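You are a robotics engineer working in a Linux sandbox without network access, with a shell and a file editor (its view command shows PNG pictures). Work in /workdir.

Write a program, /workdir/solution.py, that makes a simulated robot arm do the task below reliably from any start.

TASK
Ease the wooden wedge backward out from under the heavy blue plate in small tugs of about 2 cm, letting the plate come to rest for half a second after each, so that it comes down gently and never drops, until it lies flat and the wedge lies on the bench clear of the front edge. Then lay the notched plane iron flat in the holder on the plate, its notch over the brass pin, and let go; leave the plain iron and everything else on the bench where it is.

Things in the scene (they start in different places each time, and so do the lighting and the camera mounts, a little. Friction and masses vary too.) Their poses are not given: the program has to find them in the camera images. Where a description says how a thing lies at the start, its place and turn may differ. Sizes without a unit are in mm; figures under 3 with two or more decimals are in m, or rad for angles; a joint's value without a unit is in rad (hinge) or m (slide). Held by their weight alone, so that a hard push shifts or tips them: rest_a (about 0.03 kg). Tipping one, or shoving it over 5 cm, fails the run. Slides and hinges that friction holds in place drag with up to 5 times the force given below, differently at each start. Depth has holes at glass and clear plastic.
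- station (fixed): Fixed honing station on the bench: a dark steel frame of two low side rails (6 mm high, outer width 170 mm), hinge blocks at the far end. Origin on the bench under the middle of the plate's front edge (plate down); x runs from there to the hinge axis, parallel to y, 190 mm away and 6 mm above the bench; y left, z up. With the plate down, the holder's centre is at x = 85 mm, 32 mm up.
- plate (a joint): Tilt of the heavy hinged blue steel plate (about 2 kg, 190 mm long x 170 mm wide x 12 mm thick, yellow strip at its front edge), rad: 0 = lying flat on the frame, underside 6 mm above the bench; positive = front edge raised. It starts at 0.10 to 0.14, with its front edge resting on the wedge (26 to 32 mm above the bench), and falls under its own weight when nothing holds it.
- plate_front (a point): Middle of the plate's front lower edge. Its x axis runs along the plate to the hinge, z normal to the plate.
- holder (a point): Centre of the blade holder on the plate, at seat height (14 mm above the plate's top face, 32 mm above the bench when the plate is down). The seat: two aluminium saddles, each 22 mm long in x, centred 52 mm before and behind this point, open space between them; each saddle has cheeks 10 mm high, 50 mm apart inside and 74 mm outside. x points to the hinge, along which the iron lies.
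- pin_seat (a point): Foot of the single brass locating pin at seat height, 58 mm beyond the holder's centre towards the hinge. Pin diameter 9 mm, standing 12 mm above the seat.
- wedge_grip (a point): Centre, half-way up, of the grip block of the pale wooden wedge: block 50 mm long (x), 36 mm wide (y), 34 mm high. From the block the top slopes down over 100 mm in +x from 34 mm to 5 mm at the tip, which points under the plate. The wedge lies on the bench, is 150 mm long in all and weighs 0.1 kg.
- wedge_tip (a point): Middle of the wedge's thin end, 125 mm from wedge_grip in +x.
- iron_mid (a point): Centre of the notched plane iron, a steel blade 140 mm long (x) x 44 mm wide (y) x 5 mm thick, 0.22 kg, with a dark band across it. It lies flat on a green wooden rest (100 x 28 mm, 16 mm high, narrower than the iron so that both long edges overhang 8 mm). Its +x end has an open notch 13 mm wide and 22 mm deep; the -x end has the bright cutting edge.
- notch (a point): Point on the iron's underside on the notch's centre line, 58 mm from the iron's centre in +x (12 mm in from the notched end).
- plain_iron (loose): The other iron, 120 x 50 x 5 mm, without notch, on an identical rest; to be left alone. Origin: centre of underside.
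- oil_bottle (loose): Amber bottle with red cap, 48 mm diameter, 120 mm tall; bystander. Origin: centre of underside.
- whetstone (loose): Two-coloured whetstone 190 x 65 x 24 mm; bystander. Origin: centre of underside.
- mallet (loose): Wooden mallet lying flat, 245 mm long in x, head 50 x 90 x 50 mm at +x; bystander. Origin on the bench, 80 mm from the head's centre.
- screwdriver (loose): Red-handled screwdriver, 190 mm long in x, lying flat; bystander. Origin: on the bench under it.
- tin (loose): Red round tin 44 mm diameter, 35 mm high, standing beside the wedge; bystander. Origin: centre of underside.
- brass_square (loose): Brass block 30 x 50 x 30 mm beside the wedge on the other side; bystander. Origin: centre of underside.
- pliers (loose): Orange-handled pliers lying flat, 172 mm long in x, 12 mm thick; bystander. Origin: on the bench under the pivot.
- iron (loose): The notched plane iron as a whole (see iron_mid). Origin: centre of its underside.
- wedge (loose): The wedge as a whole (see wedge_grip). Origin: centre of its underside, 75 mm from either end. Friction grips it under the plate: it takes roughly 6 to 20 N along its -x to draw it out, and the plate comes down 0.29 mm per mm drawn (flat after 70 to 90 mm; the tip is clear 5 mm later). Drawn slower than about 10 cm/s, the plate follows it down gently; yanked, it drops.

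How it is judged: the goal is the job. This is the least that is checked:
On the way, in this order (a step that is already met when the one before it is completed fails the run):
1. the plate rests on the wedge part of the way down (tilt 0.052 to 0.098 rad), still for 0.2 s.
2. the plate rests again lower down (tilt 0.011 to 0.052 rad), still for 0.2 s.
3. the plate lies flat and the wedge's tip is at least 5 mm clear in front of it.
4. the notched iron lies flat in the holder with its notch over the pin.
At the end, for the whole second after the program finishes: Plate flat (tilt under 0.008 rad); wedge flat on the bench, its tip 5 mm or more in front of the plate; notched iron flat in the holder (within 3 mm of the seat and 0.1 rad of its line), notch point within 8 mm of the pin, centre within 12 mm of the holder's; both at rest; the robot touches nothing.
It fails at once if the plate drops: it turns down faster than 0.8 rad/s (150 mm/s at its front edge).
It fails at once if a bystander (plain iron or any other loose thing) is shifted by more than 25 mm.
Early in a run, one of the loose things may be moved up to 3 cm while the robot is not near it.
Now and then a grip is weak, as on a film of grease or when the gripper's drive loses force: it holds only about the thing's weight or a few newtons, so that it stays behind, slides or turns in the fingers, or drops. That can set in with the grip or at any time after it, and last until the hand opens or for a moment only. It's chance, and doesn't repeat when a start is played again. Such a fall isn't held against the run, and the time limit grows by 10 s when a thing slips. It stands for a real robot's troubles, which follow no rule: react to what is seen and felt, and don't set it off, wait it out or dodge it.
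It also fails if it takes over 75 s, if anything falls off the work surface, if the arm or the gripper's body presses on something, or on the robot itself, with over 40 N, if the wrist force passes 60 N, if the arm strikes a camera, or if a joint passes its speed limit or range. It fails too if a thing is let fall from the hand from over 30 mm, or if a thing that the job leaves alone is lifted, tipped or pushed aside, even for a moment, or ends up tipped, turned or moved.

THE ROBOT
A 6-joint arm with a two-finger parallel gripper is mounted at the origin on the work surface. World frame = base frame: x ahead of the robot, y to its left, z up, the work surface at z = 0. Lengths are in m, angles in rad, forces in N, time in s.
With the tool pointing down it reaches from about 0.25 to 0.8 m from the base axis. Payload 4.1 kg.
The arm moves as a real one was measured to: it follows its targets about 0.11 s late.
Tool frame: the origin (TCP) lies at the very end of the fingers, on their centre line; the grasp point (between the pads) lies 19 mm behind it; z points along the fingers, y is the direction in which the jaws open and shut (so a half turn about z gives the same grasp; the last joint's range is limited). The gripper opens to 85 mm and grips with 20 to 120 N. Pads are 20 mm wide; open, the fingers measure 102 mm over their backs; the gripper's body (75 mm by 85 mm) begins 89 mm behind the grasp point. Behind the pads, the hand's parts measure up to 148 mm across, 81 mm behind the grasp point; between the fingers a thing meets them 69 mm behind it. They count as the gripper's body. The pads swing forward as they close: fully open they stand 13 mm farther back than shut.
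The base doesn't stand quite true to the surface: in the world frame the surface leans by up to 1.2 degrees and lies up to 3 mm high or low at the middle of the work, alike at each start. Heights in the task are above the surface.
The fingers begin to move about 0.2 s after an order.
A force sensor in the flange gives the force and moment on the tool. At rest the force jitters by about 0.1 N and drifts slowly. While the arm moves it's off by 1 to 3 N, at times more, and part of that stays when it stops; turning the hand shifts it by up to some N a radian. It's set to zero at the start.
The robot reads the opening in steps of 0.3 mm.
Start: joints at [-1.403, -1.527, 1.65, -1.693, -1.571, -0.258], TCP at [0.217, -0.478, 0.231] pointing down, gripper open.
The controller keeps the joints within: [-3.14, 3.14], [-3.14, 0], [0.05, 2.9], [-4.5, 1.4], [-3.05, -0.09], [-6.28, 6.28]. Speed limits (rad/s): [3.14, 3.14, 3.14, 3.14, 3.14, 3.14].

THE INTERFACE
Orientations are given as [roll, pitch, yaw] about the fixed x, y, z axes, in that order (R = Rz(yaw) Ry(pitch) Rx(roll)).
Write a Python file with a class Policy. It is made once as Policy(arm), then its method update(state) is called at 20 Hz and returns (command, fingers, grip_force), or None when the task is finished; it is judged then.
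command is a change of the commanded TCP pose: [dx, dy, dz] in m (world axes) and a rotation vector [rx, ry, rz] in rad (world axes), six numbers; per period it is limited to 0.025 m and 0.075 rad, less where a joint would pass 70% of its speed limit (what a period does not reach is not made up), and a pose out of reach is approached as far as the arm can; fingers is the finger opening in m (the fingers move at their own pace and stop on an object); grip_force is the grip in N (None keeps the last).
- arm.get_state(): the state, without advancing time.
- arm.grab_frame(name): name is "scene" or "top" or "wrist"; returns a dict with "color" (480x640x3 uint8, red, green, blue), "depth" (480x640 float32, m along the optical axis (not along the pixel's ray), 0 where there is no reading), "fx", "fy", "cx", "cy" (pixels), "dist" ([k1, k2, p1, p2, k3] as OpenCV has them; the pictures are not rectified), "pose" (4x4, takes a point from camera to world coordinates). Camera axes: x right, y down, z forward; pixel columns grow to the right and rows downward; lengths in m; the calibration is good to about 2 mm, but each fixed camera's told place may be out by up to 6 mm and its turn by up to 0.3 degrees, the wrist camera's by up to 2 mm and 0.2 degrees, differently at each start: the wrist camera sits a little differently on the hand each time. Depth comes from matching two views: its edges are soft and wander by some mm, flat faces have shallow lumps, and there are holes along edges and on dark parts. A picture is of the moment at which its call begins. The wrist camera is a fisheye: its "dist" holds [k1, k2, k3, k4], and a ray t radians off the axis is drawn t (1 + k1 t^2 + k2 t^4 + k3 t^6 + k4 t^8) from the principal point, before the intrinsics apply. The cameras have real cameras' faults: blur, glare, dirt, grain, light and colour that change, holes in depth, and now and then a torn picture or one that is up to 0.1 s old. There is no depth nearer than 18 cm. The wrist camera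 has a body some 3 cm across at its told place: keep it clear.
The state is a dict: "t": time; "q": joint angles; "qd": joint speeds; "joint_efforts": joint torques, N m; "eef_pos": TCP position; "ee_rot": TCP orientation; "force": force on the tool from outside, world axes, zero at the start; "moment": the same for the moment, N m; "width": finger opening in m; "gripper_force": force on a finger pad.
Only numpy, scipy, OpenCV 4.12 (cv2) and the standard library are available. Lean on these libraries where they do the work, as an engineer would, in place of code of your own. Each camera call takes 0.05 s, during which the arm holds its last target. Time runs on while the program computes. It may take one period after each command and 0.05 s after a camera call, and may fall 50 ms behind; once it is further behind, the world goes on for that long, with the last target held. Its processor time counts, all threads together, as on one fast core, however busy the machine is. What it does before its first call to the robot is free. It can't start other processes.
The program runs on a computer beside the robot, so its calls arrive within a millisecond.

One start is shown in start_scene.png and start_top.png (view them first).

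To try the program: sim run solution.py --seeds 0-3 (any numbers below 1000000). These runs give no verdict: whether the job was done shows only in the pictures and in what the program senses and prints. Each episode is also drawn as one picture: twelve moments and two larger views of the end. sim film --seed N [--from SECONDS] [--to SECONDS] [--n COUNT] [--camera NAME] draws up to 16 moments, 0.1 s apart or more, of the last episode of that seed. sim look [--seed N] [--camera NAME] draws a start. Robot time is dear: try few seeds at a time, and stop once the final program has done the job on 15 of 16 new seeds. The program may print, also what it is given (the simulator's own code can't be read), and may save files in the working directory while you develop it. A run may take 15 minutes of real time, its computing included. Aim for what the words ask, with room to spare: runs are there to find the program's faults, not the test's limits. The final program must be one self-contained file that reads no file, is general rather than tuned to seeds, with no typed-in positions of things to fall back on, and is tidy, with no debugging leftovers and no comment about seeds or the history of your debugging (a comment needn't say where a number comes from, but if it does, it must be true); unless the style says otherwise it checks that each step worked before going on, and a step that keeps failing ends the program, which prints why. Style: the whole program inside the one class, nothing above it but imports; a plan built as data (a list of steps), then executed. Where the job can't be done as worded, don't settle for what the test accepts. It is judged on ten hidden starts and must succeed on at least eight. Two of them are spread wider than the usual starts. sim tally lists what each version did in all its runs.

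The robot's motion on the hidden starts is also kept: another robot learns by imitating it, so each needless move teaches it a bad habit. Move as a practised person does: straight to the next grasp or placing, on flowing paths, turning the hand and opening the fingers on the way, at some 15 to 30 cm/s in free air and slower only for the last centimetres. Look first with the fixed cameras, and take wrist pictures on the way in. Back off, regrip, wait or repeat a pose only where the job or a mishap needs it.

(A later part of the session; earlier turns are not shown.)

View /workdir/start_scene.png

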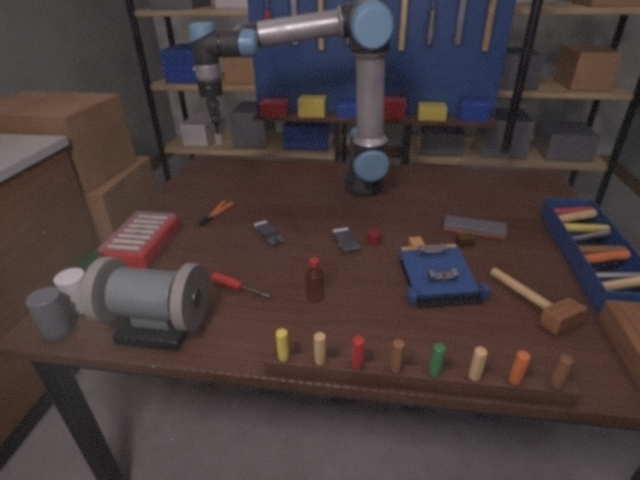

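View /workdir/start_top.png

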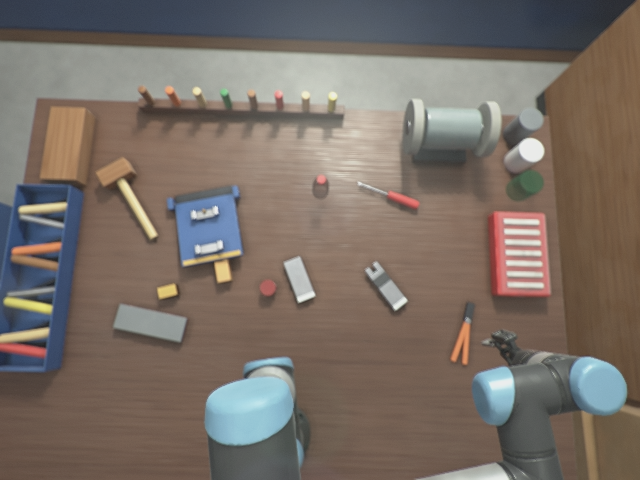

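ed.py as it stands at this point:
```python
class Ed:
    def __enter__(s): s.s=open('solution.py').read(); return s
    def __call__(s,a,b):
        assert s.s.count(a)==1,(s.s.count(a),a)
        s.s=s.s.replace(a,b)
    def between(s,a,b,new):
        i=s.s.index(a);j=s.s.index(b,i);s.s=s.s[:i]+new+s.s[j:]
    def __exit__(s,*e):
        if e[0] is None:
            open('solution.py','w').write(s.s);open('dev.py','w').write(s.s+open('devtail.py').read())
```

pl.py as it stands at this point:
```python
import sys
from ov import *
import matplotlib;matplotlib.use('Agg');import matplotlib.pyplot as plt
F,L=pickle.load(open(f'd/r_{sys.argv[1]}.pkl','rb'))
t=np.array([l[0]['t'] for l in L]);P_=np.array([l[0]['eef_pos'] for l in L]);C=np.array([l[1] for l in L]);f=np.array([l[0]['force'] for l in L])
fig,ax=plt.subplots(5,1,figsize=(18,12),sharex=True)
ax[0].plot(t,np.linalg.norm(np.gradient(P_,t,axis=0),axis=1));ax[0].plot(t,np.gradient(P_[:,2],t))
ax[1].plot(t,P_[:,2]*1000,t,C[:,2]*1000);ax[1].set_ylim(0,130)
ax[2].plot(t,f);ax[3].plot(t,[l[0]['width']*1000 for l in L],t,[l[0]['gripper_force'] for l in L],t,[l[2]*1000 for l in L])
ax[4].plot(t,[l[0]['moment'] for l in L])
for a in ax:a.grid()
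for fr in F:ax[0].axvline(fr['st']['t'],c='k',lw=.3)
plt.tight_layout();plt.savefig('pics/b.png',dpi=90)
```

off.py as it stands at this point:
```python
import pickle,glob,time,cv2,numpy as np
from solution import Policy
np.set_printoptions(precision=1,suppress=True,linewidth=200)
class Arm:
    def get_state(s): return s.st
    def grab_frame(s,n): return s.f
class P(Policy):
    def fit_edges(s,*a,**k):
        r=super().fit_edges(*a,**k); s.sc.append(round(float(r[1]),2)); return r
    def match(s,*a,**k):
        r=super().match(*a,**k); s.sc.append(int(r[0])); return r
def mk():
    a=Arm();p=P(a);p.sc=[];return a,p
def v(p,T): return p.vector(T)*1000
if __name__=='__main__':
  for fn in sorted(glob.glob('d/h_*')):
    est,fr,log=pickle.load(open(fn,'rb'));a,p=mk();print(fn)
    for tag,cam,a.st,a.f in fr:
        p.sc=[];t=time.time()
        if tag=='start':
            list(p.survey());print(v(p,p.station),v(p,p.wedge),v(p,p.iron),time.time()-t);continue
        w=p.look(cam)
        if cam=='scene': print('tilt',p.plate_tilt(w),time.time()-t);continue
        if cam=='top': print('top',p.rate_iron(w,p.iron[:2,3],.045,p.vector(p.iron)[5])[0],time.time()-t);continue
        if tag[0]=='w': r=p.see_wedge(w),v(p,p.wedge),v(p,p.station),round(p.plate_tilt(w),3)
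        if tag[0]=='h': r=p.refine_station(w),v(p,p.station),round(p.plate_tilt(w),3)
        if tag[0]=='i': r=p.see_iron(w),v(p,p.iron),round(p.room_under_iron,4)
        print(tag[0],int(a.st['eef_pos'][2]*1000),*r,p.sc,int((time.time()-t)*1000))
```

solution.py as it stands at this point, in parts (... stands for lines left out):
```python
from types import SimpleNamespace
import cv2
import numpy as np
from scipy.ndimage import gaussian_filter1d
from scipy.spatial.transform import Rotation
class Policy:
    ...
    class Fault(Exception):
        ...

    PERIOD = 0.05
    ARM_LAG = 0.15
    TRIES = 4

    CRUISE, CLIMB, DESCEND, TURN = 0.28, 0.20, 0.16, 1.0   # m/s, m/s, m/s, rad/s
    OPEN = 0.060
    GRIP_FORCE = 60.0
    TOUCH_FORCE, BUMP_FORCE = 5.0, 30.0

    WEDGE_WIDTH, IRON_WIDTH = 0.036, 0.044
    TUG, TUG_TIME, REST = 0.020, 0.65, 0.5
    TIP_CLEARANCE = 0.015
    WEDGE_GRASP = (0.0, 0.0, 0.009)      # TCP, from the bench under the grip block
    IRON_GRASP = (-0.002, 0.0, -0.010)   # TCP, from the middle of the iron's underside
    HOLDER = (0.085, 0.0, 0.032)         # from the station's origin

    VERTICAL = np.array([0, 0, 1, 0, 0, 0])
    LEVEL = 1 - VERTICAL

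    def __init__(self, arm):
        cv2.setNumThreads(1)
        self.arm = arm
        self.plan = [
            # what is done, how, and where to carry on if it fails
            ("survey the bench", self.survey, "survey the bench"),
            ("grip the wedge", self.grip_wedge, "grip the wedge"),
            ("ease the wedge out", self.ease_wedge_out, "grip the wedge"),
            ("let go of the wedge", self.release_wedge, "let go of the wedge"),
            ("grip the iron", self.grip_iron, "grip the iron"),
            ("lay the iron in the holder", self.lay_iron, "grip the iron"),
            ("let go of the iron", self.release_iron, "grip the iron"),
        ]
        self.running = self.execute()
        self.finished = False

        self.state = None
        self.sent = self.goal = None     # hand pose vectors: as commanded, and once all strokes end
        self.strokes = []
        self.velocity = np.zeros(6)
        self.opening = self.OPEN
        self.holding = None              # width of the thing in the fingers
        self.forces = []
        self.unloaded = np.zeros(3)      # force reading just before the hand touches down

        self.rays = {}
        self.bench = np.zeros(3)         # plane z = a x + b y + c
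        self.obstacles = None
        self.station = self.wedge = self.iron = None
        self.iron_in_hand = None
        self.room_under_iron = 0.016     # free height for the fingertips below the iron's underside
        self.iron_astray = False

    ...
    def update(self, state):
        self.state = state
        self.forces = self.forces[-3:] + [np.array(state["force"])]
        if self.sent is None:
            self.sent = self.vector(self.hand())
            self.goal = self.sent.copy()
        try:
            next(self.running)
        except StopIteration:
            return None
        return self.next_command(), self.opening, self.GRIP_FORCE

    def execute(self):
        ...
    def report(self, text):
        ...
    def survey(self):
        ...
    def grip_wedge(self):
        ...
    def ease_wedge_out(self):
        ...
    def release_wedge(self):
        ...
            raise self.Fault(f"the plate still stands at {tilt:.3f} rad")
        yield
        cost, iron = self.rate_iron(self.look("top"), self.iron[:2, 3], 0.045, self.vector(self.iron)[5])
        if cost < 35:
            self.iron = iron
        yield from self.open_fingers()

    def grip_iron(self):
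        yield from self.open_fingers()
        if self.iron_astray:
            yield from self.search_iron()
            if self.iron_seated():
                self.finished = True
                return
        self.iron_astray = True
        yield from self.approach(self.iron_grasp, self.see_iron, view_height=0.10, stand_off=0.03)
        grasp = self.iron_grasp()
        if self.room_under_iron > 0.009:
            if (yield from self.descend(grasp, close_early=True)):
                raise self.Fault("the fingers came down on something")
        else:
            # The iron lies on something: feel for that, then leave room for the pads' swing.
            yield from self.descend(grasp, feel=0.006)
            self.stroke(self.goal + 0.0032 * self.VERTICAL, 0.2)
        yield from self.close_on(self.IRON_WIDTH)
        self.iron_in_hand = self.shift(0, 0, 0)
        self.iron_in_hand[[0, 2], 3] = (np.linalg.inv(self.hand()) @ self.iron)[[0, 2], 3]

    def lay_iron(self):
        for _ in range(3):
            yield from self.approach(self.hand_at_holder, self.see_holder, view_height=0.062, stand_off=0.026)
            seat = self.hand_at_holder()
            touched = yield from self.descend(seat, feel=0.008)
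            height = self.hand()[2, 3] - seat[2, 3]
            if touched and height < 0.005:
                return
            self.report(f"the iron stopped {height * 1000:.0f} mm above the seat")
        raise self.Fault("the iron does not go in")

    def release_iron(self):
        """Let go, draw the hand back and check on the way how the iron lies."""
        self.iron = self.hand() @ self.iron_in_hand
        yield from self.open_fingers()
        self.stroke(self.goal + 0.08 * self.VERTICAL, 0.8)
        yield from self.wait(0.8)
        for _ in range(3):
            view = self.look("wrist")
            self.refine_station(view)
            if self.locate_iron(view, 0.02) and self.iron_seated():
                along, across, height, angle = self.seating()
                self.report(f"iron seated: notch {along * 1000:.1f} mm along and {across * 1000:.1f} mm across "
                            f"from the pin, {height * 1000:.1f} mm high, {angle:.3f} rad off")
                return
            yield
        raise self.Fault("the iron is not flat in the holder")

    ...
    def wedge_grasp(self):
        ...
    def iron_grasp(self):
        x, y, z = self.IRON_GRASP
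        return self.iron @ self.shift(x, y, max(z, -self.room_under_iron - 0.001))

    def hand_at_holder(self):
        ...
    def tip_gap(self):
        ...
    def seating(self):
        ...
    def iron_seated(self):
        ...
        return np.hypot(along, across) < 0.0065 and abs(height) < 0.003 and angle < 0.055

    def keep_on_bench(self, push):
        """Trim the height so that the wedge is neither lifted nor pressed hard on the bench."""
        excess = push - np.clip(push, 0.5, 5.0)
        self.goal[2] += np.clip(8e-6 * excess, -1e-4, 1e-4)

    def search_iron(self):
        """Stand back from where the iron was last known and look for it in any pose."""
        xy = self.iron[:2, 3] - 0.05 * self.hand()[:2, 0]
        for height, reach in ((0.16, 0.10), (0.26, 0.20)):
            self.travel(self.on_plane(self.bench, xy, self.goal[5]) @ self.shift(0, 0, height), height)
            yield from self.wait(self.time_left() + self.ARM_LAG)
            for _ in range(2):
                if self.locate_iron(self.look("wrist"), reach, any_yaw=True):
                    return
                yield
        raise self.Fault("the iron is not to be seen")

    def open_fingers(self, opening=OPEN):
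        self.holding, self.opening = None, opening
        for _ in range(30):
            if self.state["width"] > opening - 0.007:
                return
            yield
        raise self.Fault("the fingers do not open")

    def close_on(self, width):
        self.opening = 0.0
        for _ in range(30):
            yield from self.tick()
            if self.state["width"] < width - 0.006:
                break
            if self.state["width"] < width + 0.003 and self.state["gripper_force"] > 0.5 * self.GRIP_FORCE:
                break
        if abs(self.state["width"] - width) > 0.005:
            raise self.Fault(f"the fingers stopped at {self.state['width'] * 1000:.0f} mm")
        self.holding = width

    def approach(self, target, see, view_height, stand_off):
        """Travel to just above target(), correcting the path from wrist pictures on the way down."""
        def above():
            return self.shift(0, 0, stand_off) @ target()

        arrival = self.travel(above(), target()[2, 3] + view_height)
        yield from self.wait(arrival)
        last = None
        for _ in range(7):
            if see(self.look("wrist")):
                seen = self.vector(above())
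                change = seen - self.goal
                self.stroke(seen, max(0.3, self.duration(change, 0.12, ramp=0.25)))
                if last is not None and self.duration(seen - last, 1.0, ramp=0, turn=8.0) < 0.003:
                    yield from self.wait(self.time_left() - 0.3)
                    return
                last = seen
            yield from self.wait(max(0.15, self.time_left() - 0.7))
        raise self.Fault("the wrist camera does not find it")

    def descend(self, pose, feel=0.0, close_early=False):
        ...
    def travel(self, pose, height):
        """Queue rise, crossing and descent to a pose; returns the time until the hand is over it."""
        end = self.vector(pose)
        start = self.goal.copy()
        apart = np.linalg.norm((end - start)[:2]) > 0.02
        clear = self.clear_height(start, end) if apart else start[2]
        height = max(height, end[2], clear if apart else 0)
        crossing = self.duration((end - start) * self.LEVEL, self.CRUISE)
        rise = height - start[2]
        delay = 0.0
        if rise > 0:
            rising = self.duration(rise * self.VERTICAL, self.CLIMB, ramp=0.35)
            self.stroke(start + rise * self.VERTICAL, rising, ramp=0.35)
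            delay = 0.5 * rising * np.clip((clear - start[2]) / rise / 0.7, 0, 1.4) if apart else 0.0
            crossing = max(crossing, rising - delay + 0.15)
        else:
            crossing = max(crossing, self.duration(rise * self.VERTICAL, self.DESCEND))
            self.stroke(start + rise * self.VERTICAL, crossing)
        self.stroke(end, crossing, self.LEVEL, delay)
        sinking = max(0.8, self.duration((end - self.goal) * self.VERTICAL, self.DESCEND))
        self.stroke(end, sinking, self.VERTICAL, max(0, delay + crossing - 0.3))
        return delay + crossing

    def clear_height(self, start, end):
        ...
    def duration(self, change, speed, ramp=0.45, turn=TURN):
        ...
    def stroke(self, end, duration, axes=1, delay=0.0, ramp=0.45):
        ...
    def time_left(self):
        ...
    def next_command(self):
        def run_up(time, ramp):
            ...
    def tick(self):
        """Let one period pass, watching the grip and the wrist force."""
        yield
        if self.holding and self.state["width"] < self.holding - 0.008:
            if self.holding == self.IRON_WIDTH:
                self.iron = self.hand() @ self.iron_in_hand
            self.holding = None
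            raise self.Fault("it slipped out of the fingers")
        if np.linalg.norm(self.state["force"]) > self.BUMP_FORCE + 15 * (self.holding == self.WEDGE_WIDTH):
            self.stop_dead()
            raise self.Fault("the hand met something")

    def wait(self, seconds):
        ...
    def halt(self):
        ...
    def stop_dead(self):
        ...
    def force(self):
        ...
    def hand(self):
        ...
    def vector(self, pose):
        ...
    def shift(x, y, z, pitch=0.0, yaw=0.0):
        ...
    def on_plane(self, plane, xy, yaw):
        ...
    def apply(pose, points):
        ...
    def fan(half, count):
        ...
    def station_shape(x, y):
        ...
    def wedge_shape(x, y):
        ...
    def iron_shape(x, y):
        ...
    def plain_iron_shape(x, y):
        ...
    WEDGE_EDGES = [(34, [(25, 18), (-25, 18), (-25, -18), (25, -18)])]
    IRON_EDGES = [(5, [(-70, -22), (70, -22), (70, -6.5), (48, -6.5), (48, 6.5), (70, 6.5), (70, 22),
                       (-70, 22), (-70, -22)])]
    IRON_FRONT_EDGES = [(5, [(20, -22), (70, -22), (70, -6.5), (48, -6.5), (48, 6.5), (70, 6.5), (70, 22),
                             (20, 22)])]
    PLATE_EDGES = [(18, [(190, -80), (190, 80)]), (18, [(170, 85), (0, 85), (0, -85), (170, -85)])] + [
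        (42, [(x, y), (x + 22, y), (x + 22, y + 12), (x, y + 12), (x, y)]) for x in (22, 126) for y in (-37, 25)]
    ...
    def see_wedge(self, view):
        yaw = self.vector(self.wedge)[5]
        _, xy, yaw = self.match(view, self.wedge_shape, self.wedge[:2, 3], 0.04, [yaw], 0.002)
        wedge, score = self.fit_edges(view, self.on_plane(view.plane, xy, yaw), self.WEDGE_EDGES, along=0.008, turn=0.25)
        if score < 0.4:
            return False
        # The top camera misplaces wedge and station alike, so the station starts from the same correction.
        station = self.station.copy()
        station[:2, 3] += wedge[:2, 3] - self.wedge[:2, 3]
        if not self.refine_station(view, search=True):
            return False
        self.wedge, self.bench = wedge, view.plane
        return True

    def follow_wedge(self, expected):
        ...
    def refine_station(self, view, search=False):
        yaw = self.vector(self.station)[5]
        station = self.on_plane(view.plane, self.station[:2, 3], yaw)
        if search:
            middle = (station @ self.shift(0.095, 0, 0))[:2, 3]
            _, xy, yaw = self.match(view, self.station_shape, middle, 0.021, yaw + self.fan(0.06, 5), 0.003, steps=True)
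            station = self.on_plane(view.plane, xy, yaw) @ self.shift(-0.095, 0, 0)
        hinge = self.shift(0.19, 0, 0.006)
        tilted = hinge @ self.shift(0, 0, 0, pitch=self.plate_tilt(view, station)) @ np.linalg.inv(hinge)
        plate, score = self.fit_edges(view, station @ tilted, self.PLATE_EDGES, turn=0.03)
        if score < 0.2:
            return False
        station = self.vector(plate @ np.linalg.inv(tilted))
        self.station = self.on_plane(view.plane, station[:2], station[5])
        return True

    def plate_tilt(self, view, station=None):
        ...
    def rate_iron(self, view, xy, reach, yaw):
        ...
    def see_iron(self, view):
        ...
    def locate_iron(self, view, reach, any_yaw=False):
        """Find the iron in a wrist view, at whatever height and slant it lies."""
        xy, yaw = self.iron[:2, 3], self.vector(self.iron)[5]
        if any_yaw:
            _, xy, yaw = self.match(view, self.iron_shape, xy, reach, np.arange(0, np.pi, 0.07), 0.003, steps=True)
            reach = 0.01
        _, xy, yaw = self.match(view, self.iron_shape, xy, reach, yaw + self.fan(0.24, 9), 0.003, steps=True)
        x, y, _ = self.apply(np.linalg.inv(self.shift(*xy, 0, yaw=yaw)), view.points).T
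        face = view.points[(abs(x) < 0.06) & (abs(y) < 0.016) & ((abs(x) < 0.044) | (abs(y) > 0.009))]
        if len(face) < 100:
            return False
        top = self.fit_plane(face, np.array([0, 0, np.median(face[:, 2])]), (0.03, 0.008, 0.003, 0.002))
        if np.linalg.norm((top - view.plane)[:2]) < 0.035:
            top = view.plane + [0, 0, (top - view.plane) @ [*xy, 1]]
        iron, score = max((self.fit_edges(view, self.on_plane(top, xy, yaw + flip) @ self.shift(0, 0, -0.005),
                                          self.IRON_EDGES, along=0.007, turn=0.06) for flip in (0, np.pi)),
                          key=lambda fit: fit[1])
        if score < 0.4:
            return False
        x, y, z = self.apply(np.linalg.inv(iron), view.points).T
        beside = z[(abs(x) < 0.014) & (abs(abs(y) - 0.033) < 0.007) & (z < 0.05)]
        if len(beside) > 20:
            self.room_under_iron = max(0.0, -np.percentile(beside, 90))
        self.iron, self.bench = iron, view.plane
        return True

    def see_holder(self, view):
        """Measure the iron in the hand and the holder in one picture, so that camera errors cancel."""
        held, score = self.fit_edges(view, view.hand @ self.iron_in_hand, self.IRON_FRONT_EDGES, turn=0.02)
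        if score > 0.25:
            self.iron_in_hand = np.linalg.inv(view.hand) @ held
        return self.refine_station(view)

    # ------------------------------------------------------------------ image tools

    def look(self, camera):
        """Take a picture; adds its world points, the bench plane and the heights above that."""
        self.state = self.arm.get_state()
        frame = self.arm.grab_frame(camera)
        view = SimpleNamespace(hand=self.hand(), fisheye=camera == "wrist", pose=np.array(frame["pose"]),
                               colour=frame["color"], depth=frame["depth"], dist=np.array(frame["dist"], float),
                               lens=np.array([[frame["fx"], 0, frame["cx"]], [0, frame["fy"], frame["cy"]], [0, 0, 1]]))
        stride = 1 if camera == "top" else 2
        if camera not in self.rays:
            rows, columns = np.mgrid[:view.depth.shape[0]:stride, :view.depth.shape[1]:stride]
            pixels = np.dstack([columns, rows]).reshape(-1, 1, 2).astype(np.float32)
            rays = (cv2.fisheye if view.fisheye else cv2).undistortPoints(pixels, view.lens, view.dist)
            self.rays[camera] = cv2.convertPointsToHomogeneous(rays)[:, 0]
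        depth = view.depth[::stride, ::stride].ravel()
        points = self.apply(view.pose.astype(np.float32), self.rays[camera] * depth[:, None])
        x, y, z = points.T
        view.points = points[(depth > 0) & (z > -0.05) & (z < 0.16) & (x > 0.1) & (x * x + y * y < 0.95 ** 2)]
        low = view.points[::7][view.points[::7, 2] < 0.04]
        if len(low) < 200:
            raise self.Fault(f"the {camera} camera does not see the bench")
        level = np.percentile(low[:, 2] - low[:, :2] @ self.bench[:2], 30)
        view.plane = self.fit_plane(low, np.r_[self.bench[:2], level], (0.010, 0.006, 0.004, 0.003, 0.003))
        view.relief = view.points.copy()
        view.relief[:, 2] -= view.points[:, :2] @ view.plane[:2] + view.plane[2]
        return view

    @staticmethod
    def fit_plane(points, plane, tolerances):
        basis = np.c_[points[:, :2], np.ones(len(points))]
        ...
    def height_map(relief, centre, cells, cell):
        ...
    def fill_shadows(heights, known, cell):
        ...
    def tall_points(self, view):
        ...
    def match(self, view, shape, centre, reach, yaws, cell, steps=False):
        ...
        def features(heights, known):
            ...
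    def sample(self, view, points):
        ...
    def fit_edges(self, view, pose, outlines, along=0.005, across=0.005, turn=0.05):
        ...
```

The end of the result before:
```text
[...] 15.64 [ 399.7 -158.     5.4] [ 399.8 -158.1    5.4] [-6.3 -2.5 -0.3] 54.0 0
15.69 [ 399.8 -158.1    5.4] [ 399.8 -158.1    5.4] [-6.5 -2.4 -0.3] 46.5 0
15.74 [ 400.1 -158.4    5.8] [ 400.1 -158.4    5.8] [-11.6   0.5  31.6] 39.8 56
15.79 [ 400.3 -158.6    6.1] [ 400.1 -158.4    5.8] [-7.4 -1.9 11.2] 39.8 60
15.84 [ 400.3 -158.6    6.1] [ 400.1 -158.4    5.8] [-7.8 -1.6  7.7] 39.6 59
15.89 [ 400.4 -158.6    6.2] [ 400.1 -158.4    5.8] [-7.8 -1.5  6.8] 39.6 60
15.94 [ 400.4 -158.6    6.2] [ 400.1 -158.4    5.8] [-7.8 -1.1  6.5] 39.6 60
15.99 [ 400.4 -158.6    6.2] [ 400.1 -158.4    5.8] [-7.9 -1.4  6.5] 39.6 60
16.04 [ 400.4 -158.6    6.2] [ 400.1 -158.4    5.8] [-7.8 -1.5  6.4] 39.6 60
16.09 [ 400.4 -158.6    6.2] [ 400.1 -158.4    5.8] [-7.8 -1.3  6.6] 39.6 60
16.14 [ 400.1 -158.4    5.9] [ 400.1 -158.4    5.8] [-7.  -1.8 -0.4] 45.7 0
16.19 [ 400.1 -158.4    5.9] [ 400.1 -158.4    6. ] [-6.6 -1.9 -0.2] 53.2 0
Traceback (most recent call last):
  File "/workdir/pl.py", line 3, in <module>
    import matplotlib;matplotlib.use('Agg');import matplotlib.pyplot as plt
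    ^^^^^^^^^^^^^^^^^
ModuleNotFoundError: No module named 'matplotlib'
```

```bash
cd /workdir; cat > pl.py <<'E'
import sys,pickle,cv2,numpy as np
F,L=pickle.load(open(f'd/r_{sys.argv[1]}.pkl','rb'))
t=np.array([l[0]['t'] for l in L]);P_=np.array([l[0]['eef_pos'] for l in L]);C=np.array([l[1] for l in L]);f=np.array([l[0]['force'] for l in L])
W=1800;out=[]
def panel(ys,lo,hi,name):
    im=np.full((240,W,3),255,np.uint8);X=lambda t_:(50+t_/t[-1]*(W-60)).astype(int)
    for s in np.arange(0,t[-1]):cv2.line(im,(X(s),0),(X(s),240),(225,)*3);cv2.putText(im,str(int(s)),(X(s),238),0,.4,(0,0,0))
    for y in np.linspace(lo,hi,7):
        r=int(225-(y-lo)/(hi-lo)*215);cv2.line(im,(50,r),(W,r),(225,)*3);cv2.putText(im,'%.3g'%y,(0,r+4),0,.4,(0,0,0))
    for y,c in zip(ys,[(0,0,220),(0,150,0),(220,0,0)]):cv2.polylines(im,[np.c_[X(t),225-(y-lo)/(hi-lo)*215].astype(np.int32)],0,c,1,16)
    for fr in F:cv2.circle(im,(X(np.array(fr['st']['t'])).item(),5),3,(0,0,0),-1)
    cv2.putText(im,name,(60,25),0,.6,(0,0,0));out.append(im)
panel([np.linalg.norm(np.gradient(P_,t,axis=0),axis=1)],0,.36,'speed')
panel([P_[:,2]*1e3,C[:,2]*1e3],0,150,'z')
panel(f.T,-20,40,'force')
panel(np.array([(l[0]['width']*1e3,l[0]['gripper_force'],l[2]*1e3) for l in L]).T,0,90,'grip')
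panel(np.array([l[0]['moment'] for l in L]).T,-3,3,'moment')
cv2.imwrite('pics/b.png',np.vstack(out))
E
python3 pl.py 253
```

View /workdir/pics/b.png

View /workdir/pics/a.png

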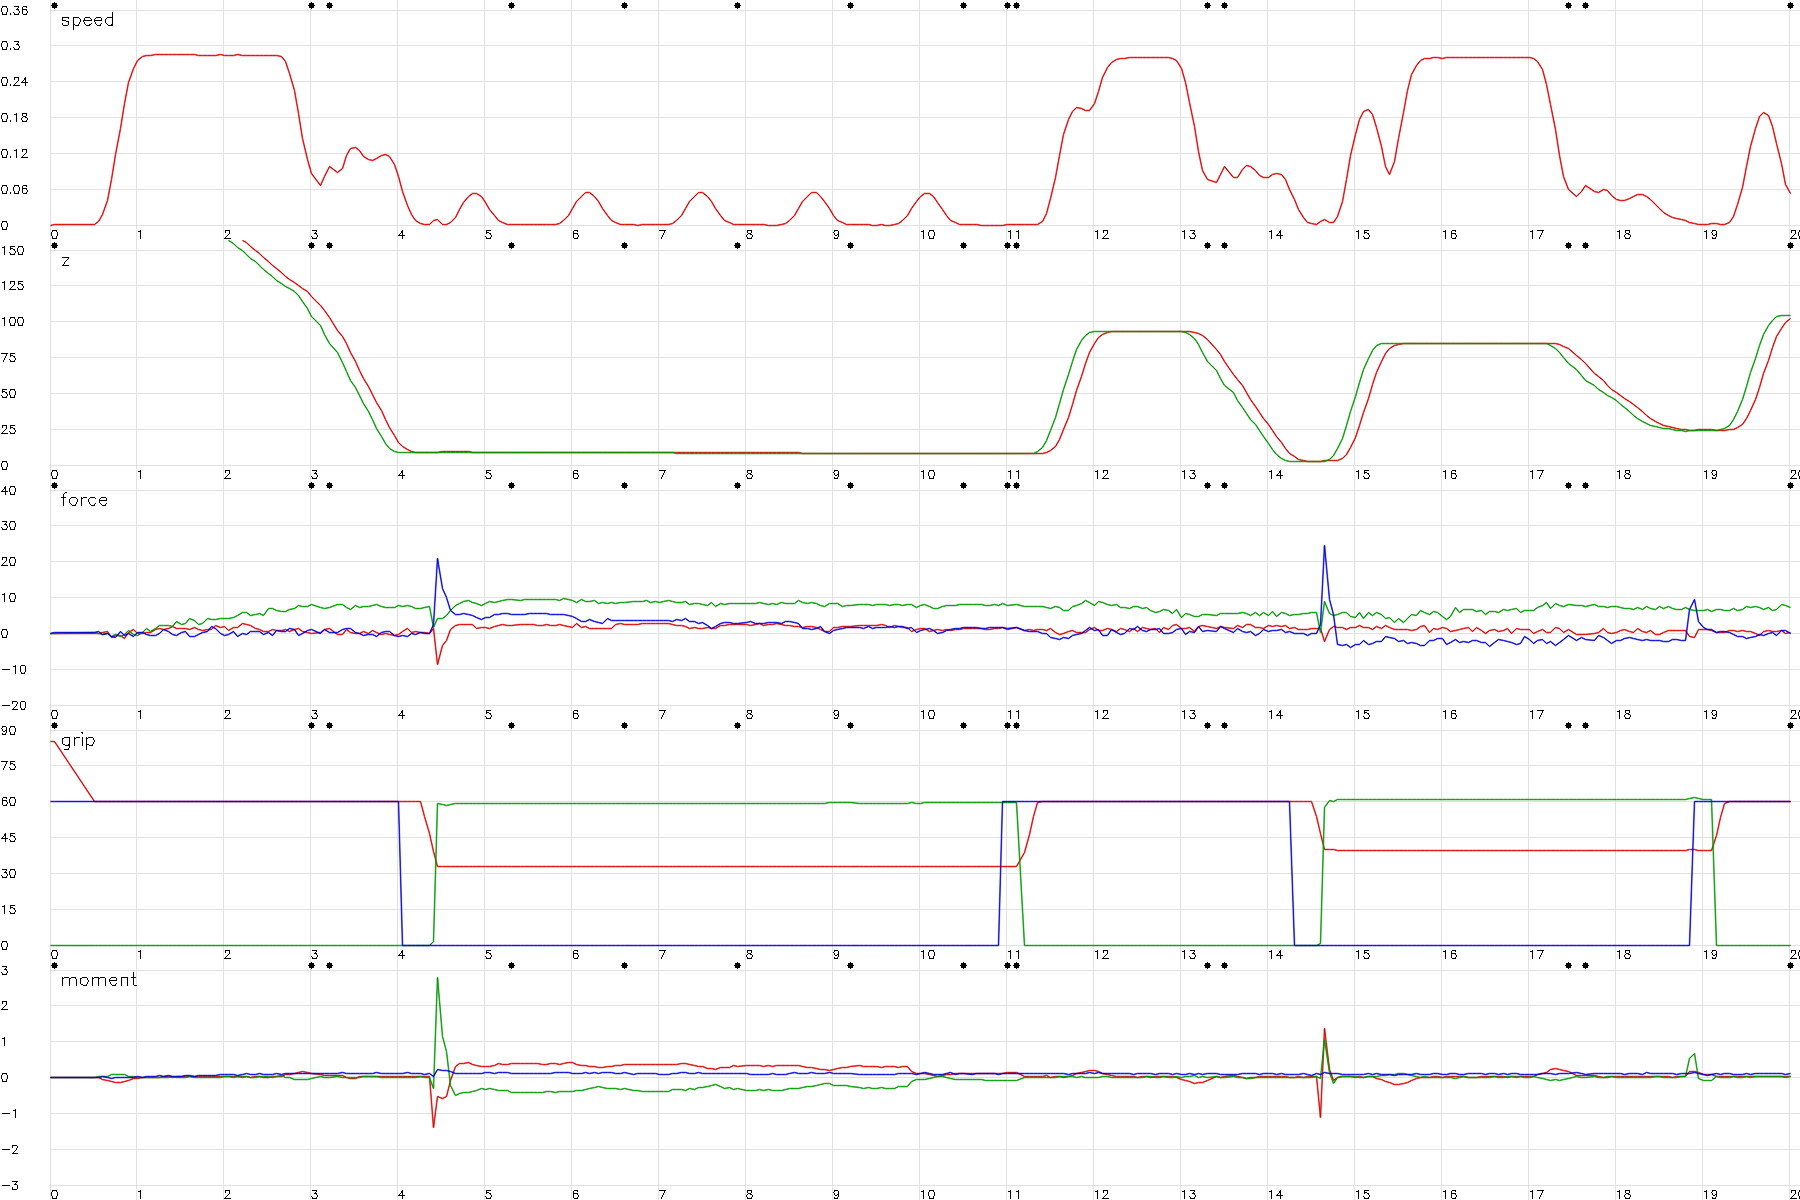

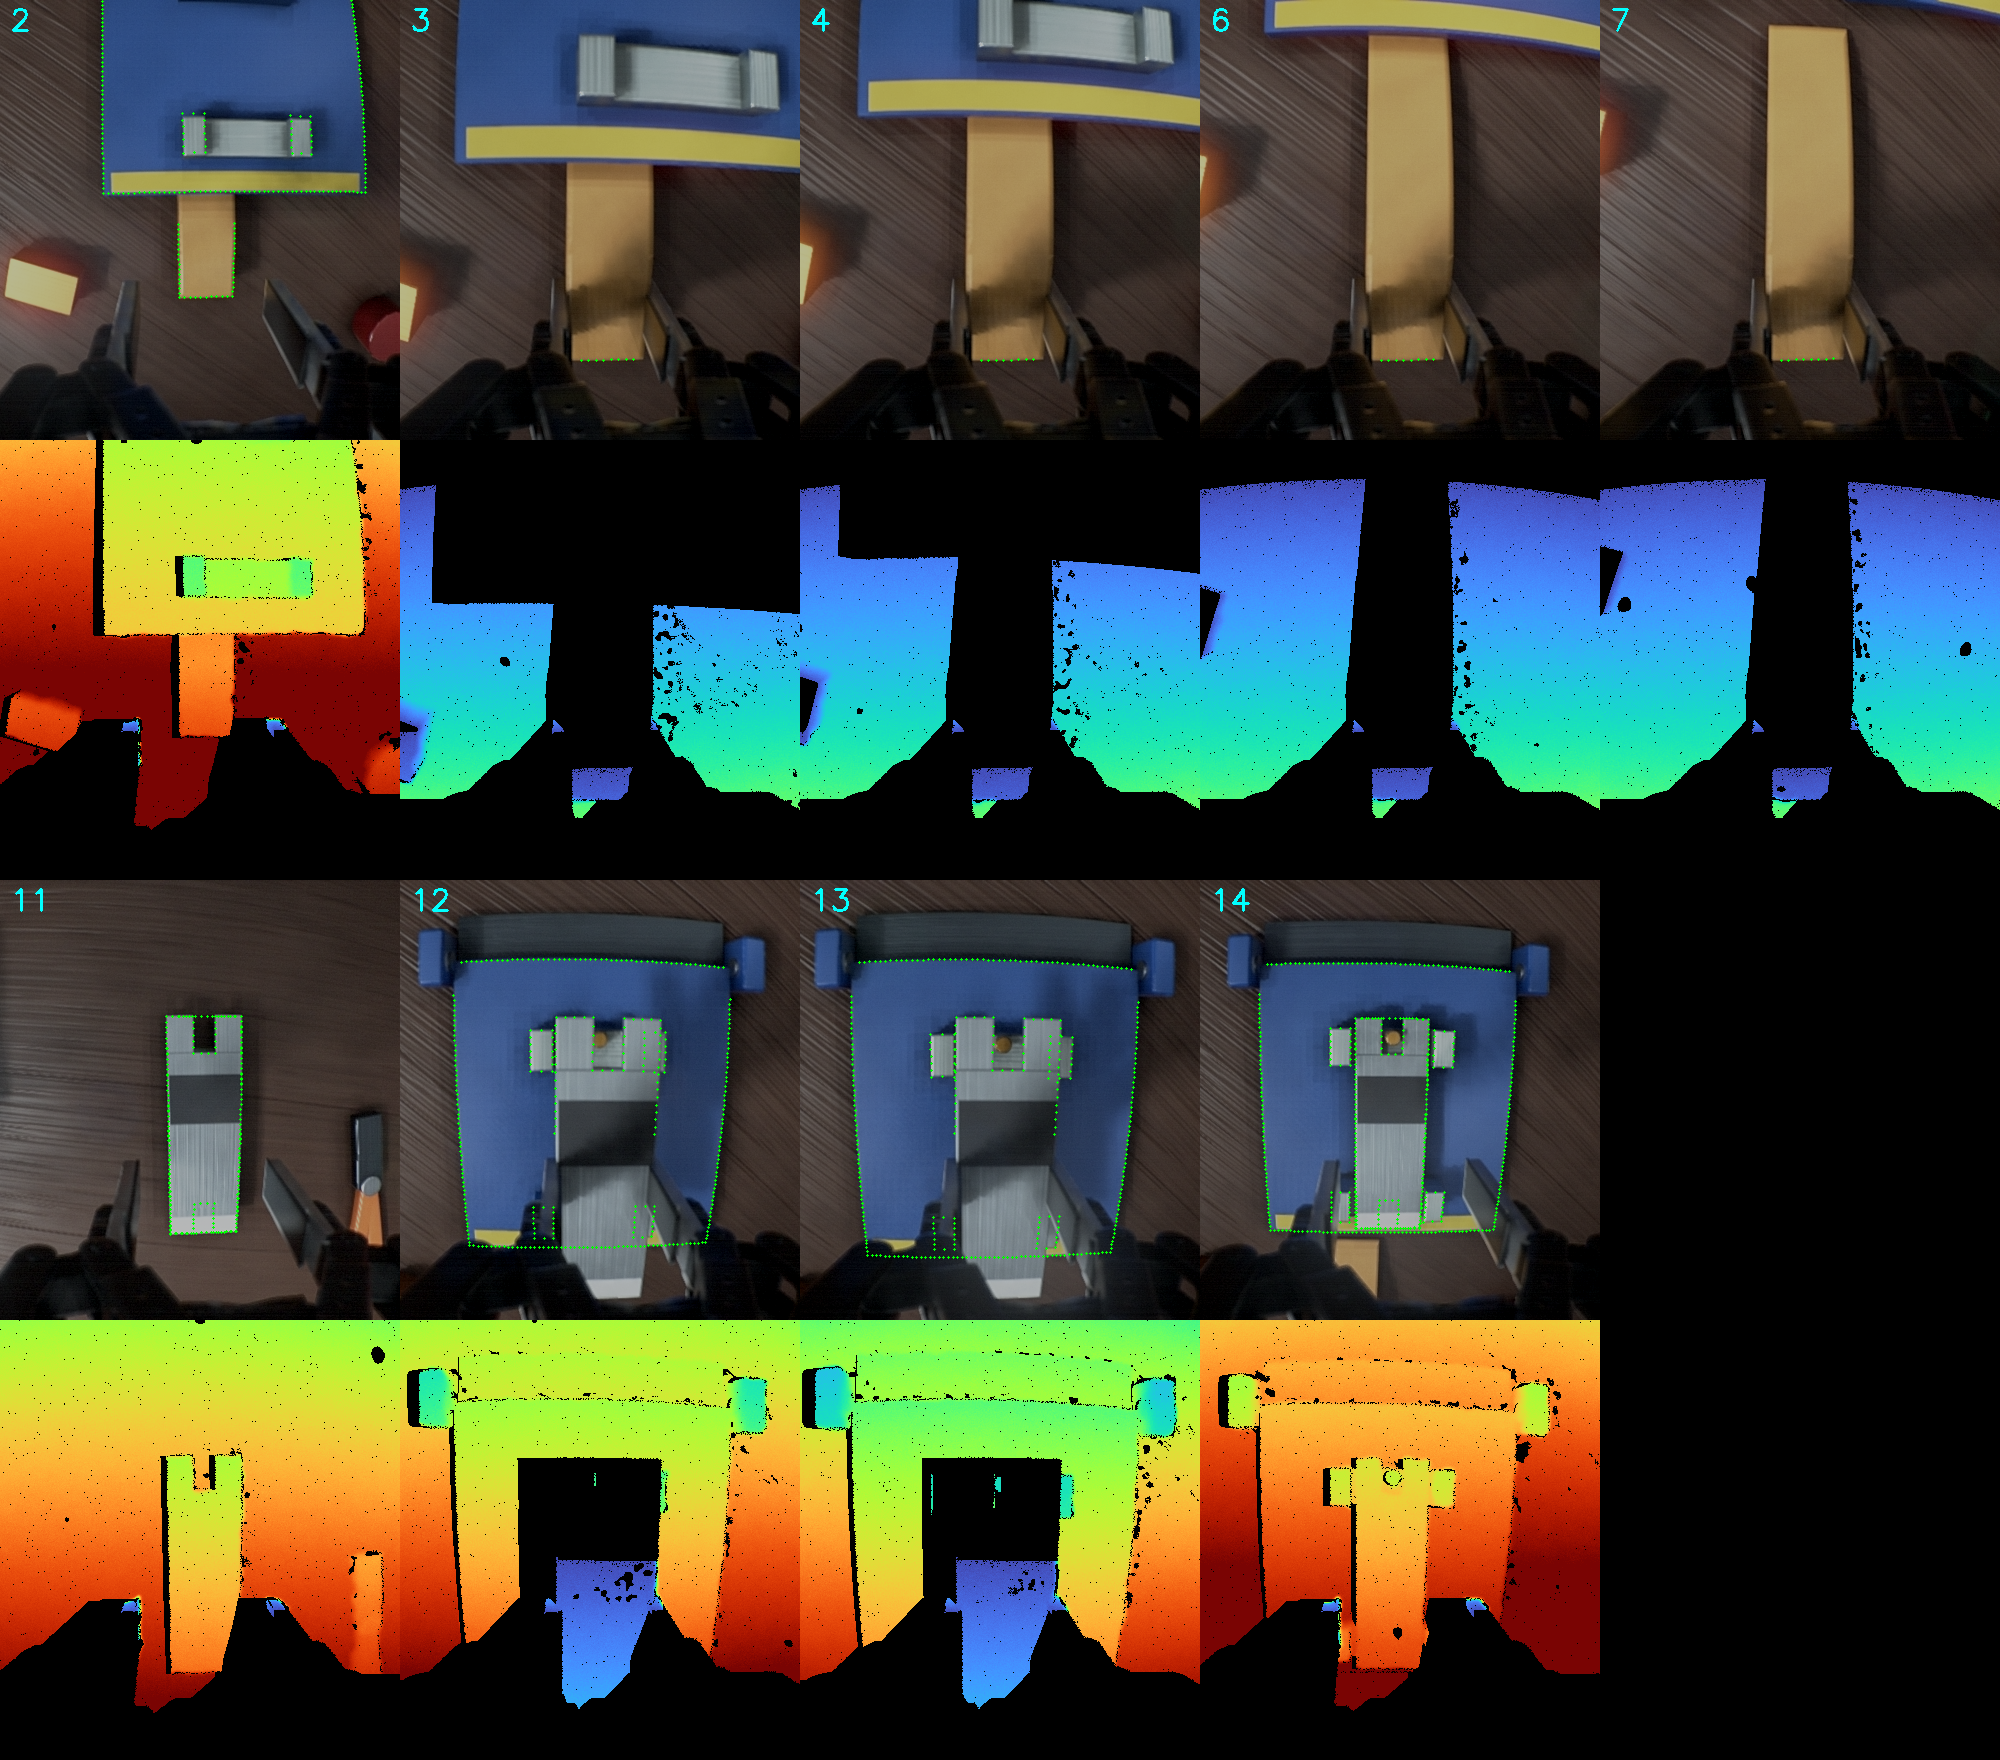

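```bash
cd /workdir; python3 - <<'E'
from ed import Ed
with Ed() as r:
    r("    GRIP_FORCE = 60.0\n    TOUCH_FORCE, BUMP_FORCE = 5.0, 30.0","    SOFT_GRIP, FIRM_GRIP = 20.0, 50.0\n    TOUCH_FORCE, BUMP_FORCE = 5.0, 40.0")
    r("self.opening, self.GRIP_FORCE","self.opening, self.grip")
    r("        self.opening = self.OPEN\n        self.holding = None  ","        self.opening, self.grip = self.OPEN, self.SOFT_GRIP\n        self.holding = None  ")
    r("    IRON_GRASP = (-0.002, 0.0, -0.010)   # TCP, from the middle of the iron's underside\n","    IRON_DEPTH = 0.010                   # TCP below the iron's underside, where there is room\n")
    r("        self.room_under_iron = 0.016     # free height for the fingertips below the iron's underside\n","        self.iron_spot = -0.002, 0.016   # where along the iron to grip, and the free height under it there\n")
    r('''        x, y, z = self.IRON_GRASP
        return self.iron @ self.shift(x, y, max(z, -self.room_under_iron - 0.001))
''','''        along, room = self.iron_spot
        return self.iron @ self.shift(along, 0, -np.clip(room, 0, self.IRON_DEPTH))
''')
    r.between("    def grip_iron(self):","    def release_iron",'''    def grip_iron(self):
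        if self.holding:
            yield from self.set_iron_down()
        yield from self.open_fingers()
        if self.iron_astray:
            yield from self.search_iron()
            if self.iron_seated():
                self.finished = True
                return
        self.iron_astray = True
        yield from self.approach(self.iron_grasp, self.see_iron, view_height=0.10, stand_off=0.03)
        if self.iron_spot[1] > self.IRON_DEPTH:
            if (yield from self.descend(self.iron_grasp(), close_early=True)):
                raise self.Fault("the fingers came down on something")
        else:
            # Little room under the iron: feel for what it lies on, then allow for the pads' swing.
            yield from self.descend(self.iron_grasp() @ self.shift(0, 0, -0.003), feel=0.006)
            self.stroke(self.goal + 0.004 * self.VERTICAL, 0.2)
        yield from self.close_on(self.IRON_WIDTH)
        along, _, up = (np.linalg.inv(self.hand()) @ self.iron)[:3, 3]
        self.iron_in_hand = self.shift(along, 0, up)

    def lay_iron(self):
        for _ in range(3):
            yield from self.approach(self.hand_at_holder, self.see_holder, view_height=0.062, stand_off=0.026)
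            seat = self.hand_at_holder()
            touched = yield from self.descend(seat, feel=0.008)
            height = self.hand()[2, 3] - seat[2, 3]
            if touched and height < 0.005:
                return
            self.report(f"the iron did not seat (stopped at {height * 1000:+.0f} mm); looking again")
        raise self.Fault("the iron does not go in")

''')
    r('''    def search_iron(self):''','''    def set_iron_down(self):
        """Lower the held iron until it touches whatever is under it, so that it can be let go."""
        drop = self.goal[2] - self.bench @ [*self.goal[:2], 1] + 0.005
        self.stroke(self.goal - drop * self.VERTICAL, drop / 0.025 + 0.2, ramp=0.2)
        while self.strokes and self.state["force"][2] - self.unloaded[2] < self.TOUCH_FORCE:
            yield from self.tick()
        self.stop_dead()
        self.iron = self.hand() @ self.iron_in_hand

    def search_iron(self):''')
    r("0.05 * self.hand()[:2, 0]","0.03 * self.hand()[:2, 0]")
    r("((0.16, 0.10), (0.26, 0.20))","((0.14, 0.09), (0.26, 0.20))")
    r.between("    def close_on(","    def approach(",'''    def close_on(self, width):
        """Shut the fingers softly and firm up the grip once they touch. Loaded pads give by some mm."""
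        self.opening = 0.0
        for _ in range(25):
            yield from self.tick()
            if self.grip == self.FIRM_GRIP or self.state["width"] < width - 0.008:
                break
            if self.state["width"] < width + 0.002:
                self.grip = min(self.grip + 10, self.FIRM_GRIP)
        if not width - 0.008 <= self.state["width"] <= width + 0.002:
            raise self.Fault(f"the fingers stopped at {self.state['width'] * 1000:.0f} mm")
        self.holding = width

''')
    r('''opening - 0.007:
                return''','''opening - 0.007:
                self.grip = self.SOFT_GRIP
                return''')
    r("self.holding - 0.008:","self.holding - 0.009:")
    r("self.BUMP_FORCE + 15 * (self.holding == self.WEDGE_WIDTH):","self.BUMP_FORCE:")
    r("np.clip(push, 0.5, 5.0)","np.clip(push, 2.0, 6.0)")
    r("            delay = 0.5 * rising * np.clip((clear - start[2]) / rise / 0.7, 0, 1.4) if apart else 0.0\n",
      "            delay = 0.2 + max(0, clear - 0.09) / self.CLIMB if start[2] < clear else 0.0\n")
    r("        clear = self.clear_height(start, end) if apart else start[2]\n        height = max(height, end[2], clear if apart else 0)",
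      "        clear = self.clear_height(start, end) if apart else 0.05\n        height = max(height, end[2], clear)")
    r("along=0.008, turn=0.25)","along=0.014, turn=0.25)")
    r.between("        # The top camera misplaces","        self.wedge, self.bench = wedge",'''        plate_in_view = self.tip_gap() < -0.05
        if plate_in_view and not self.refine_station(view, search=True):
            return False
''')
    r("middle, 0.021, yaw","middle, 0.03, yaw")
    r.between("        x, y, z = self.apply(np.linalg.inv(iron), view.points).T","    # ------------------------------------------------------------------ image tools",'''        self.iron, self.bench = iron, view.plane
        self.iron_spot = self.pick_spot(view)
        return True

    def pick_spot(self, view):
        """The spot nearest the iron's centre of mass with room for the fingers, and that room."""
        below_fingers = view.points[view.points[:, 2] < view.hand[2, 3] - 0.008]
        x, y, z = self.apply(np.linalg.inv(self.iron), below_fingers).T
        beside = (abs(abs(y) - 0.033) < 0.007) & (abs(x) < 0.04)
        x, z = x[beside], z[beside]
        spots = [(along, -np.percentile(z[abs(x - along) < 0.014], 95))
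                 for along in (-0.002, 0.010, -0.014, 0.022, -0.022) if (abs(x - along) < 0.014).sum() > 20]
        return max(spots, default=self.iron_spot,
                   key=lambda spot: min(spot[1], self.IRON_DEPTH + 0.002) - 0.15 * abs(spot[0] + 0.002))

    def see_holder(self, view):
        """Measure the iron in the hand and the holder in one picture, so that camera errors cancel."""
        self.measure_held_iron(view)
        return self.refine_station(view)

    def measure_held_iron(self, view):
        """Update how the iron lies in the fingers: it may have slid down or turned between the pads."""
        points = self.apply(np.linalg.inv(view.hand), view.points)
        points = points[(abs(points[:, 1]) < 0.014) & (np.hypot(points[:, 0], points[:, 2] - 0.012) < 0.055)]
        slants, levels = self.fan(1.2, 49), np.arange(-0.004, 0.03, 0.002)
        votes = np.array([np.histogram(points @ [np.sin(slant), 0, np.cos(slant)], levels)[0] for slant in slants])
        if votes.max() > 100:
            row, column = np.unravel_index(votes.argmax(), votes.shape)
            face = points[abs(points @ [np.sin(slants[row]), 0, np.cos(slants[row])] - levels[column] - 0.001) < 0.003]
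            slope, level = np.polyfit(face[:, 0], face[:, 2], 1)
            slant = -np.arctan(slope)
            if abs(slant) > 0.6:
                raise self.Fault(f"the iron has turned {slant:.1f} rad in the fingers")
            along = self.iron_in_hand[0, 3]
            self.iron_in_hand = self.shift(along, 0, level + slope * along - 0.005 / np.cos(slant),
                                           pitch=slant if abs(slant) > 0.025 else 0.0)
        held, score = self.fit_edges(view, view.hand @ self.iron_in_hand, self.IRON_FRONT_EDGES, along=0.01, turn=0.02)
        if score > 0.25:
            self.iron_in_hand = np.linalg.inv(view.hand) @ held

''')
    r("(z < 0.16)","(z < (0.3 if view.fisheye else 0.16))")
E
sed -i 's/round(p.room_under_iron,4)/p.iron_spot/' off.py
cat > ih.py <<'E'
from off import *
import sys
for k in sys.argv[1:]:
  F,L=pickle.load(open(f'd/r_{k}.pkl','rb'));a,p=mk()
  for fr in F:
    if fr['pre']['holding']==.044:
        a.st=fr['st'];a.f=fr['f'];p.__dict__.update(fr['pre']);w=p.look('wrist');b=v(p,p.iron_in_hand);p.sc=[];t=time.time();p.measure_held_iron(w);print(k,b,v(p,p.iron_in_hand),p.sc,time.time()-t)
E
python3 ih.py 253; OMP_NUM_THREADS=1 OPENBLAS_NUM_THREADS=1 python3 off.py | grep -E '^[wd]|^i 7' | cut -c1-170;  sim run dev.py --seeds 2-5
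```

```text
253 [1.9 0.  9.6 0.  0.  0. ] [ 3.2  2.4  9.5  0.   0.  -5. ] [0.46] 0.006027936935424805
253 [  3.1   2.7   9.6   0.    0.  -10. ] [ 3.   2.2  9.5  0.   0.  -0. ] [0.44] 0.005392313003540039
d/h_118170.pkl
w 199 True [507.   41.4   2.4   1.3 -10.9 105.9] [539.7  38.5   2.7   1.2 -10.9 110.9] 0.134 [71, 0.49, 27, 0.54] 40
w 187 True [509.7  41.8   2.3   1.3 -10.8 105.9] [539.9  38.6   2.6   1.2 -10.8 110.9] 0.134 [40, 0.49, 28, 0.54] 35
w 153 True [510.7  42.4   2.1   1.2 -10.6 116.7] [540.4  38.3   2.4   1.2 -10.6 113.8] 0.135 [43, 0.57, 26, 0.56] 36
w 113 True [507.2  41.7   1.9   1.2 -10.6 116.7] [540.9  38.4   2.3   1.1 -10.6 120.5] 0.134 [49, 0.5, 29, 0.61] 35
w 89 True [507.5  41.8   1.9   1.2 -10.6 105.9] [541.5  38.8   2.3   1.1 -10.7 114.3] 0.133 [53, 0.52, 30, 0.62] 50
w 85 True [507.7  41.8   1.9   1.2 -10.5 105.9] [541.3  38.3   2.3   1.1 -10.6 120.2] 0.133 [51, 0.57, 28, 0.61] 44
d/h_120253.pkl
w 199 True [485.8  40.3  -0.4  -7.3  -7.8 679.5] [532.9  50.9   0.1  -7.2  -7.9 670.1] 0.119 [77, 0.7, 23, 0.72] 40
w 187 True [485.4  40.2  -0.5  -7.2  -7.8 679.5] [532.7  51.1  -0.   -7.1  -7.8 670.1] 0.119 [47, 0.68, 24, 0.73] 35
w 153 True [485.3  40.3  -0.5  -6.9  -8.1 665.3] [532.7  51.1  -0.   -7.   -8.  670.1] 0.119 [70, 0.65, 29, 0.75] 34
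w 113 True [485.8  40.4  -0.4  -7.1  -7.9 679.5] [533.3  51.2   0.1  -7.   -8.  673.6] 0.119 [72, 0.66, 33, 0.74] 35
w 89 True [485.8  40.8  -0.4  -7.2  -7.9 679.5] [533.3  51.2   0.1  -7.2  -8.  673.6] 0.119 [69, 0.77, 37, 0.79] 35
w 85 True [485.7  40.6  -0.2  -7.3  -8.  679.5] [533.3  51.2   0.3  -7.2  -8.1 673.6] 0.119 [77, 0.8, 33, 0.79] 35
i 79 True [ 394.8 -364.8   13.1    2.3   -9.1  128. ] (-0.002, np.float64(0.01466345014024649)) [33, 0.63, 0.55] 34
i 75 True [ 395.  -365.    13.2    2.1   -9.4  130. ] (-0.002, np.float64(0.014973846422397102)) [31, 0.64, 0.54] 34
d/h_120809.pkl
w 199 True [441.8  10.1  -2.2  -3.3 -11.4 155.9] [475.4  35.7  -1.9  -3.3 -11.4 154.4] 0.13 [45, 0.61, 23, 0.7] 39
w 187 True [441.5  10.5  -2.3  -3.1 -10.8 155.9] [475.4  36.   -2.   -3.1 -10.8 154.4] 0.13 [51, 0.65, 24, 0.68] 41
w 153 True [443.7  11.   -2.2  -3.1 -10.5 155.9] [475.6  36.   -1.9  -3.1 -10.5 154.4] 0.129 [59, 0.68, 25, 0.7] 43
w 113 True [443.8  11.8  -2.1  -3.1 -10.8 155.9] [476.3  36.5  -1.7  -3.1 -10.8 154.2] 0.129 [58, 0.79, 29, 0.61] 40
w 89 True [441.9  11.1  -2.   -3.2 -10.8 155.9] [475.7  36.7  -1.7  -3.1 -10.8 152.3] 0.129 [62, 0.68, 34, 0.77] 37
w 85 True [443.3  11.3  -1.9  -3.4 -10.8 155.9] [475.9  36.4  -1.5  -3.4 -10.8 155.4] 0.129 [60, 0.68, 33, 0.77] 37
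i 78 True [ 388.7 -447.3   12.2    2.9   -9.2 -149.8] (-0.002, np.float64(0.015285749418568141)) [31, 0.64, 0.56] 33
i 74 True [ 388.7 -447.4   11.9    2.9   -9.3 -151.8] (-0.002, np.float64(0.015012723349391542)) [32, 0.6, 0.52] 33
d/h_120913.pkl
w 199 True [433.7 199.7   0.4  -5.4 -10.3 458.1] [471.9 219.7   0.8  -5.2 -10.3 448.1] 0.119 [72, 0.7, 26, 0.67] 38
w 187 True [433.6 199.6   0.3  -5.1  -9.7 449.4] [471.7 219.6   0.7  -5.1  -9.7 448.1] 0.12 [94, 0.67, 26, 0.67] 35
w 153 True [434.6 200.4   0.3  -5.1  -9.9 449.4] [471.8 220.2   0.7  -5.1  -9.9 447.9] 0.119 [81, 0.78, 28, 0.68] 35
w 113 True [435.3 200.6   0.3  -5.  -10.  449.4] [472.  220.4   0.7  -5.  -10.  447.7] 0.119 [60, 0.76, 31, 0.69] 39
w 89 True [435.  200.6   0.3  -5.2 -10.  449.4] [472.2 220.7   0.8  -5.2 -10.  447.5] 0.119 [82, 0.78, 31, 0.7] 39
w 85 True [434.6 200.2   0.4  -5.1 -10.1 449.4] [471.9 220.6   0.9  -5.  -10.1 443.9] 0.119 [62, 0.77, 32, 0.7] 37
i 78 True [ 397.5 -245.2   14.2   11.1   -2.8 -879.7] (-0.002, np.float64(0.014895566942333719)) [29, 0.77, 0.68] 38
i 74 True [ 397.8 -245.5   14.4   11.1   -3.3 -879.7] (-0.002, np.float64(0.013885128843459625)) [31, 0.77, 0.67] 39
seed 2: stopped at 39.00 s: the program stopped with an error, or used up its computing time (39.0 s, 2.7 s of it while the program computed)
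  peaks (forces smoothed over 0.04 s; joint_speed as a share of its limit): {'wrist_N': 18.27, 'joint_speed': 0.23}
  printed:
    Traceback (most recent call last):
      File "/workdir/dev.py", line 824, in update
        _pk.dump((s.F,s.L),open(n,'wb'))
        ~~~~~~~~^^^^^^^^^^^^^^^^^^^^^^^^
    OSError: [Errno 27] File too large
     20.4 s  could not let go of the iron: the iron is not flat in the holder
     24.6 s  could not grip the iron: the iron is not to be seen
     29.2 s  could not grip the iron: the iron is not to be seen
     34.1 s  could not grip the iron: the iron is not to be seen
     38.9 s  could not grip the iron: the iron is not to be seen
     39.0 s  giving up: 'grip the iron' failed 4 times
    d/r_809.pkl
seed 3: ran (21.83 s, 0.28 s of it while the program computed)
  peaks (forces smoothed over 0.04 s; joint_speed as a share of its limit): {'wrist_N': 15.01, 'joint_speed': 0.26}
  printed:
     20.5 s  iron seated: notch -0.9 mm along and -0.1 mm across from the pin, 0.2 mm high, 0.000 rad off
     20.5 s  done
    d/r_913.pkl
seed 4: ran (20.72 s, 0.42 s of it while the program computed)
  peaks (forces smoothed over 0.04 s; joint_speed as a share of its limit): {'wrist_N': 12.38, 'joint_speed': 0.3}
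  printed:
     19.3 s  iron seated: notch -0.7 mm along and -0.4 mm across from the pin, 0.1 mm high, 0.004 rad off
     19.3 s  done
    d/r_588.pkl
seed 5: ran (26.18 s, 0.33 s of it while the program computed)
  peaks (forces smoothed over 0.04 s; joint_speed as a share of its limit): {'wrist_N': 16.41, 'joint_speed': 0.24}
  printed:
     15.4 s  could not lay the iron in the holder: it slipped out of the fingers
     24.8 s  iron seated: notch -0.3 mm along and -0.5 mm across from the pin, 0.1 mm high, 0.002 rad off
     24.8 s  done
    d/r_9380.pkl
seed 2 drawn, picture: /workdir/pics/film_16_2.png
seed 3 drawn, picture: /workdir/pics/film_16_3.png
seed 4 drawn, picture: /workdir/pics/film_16_4.png
seed 5 drawn, picture: /workdir/pics/film_16_5.png
4 run
```

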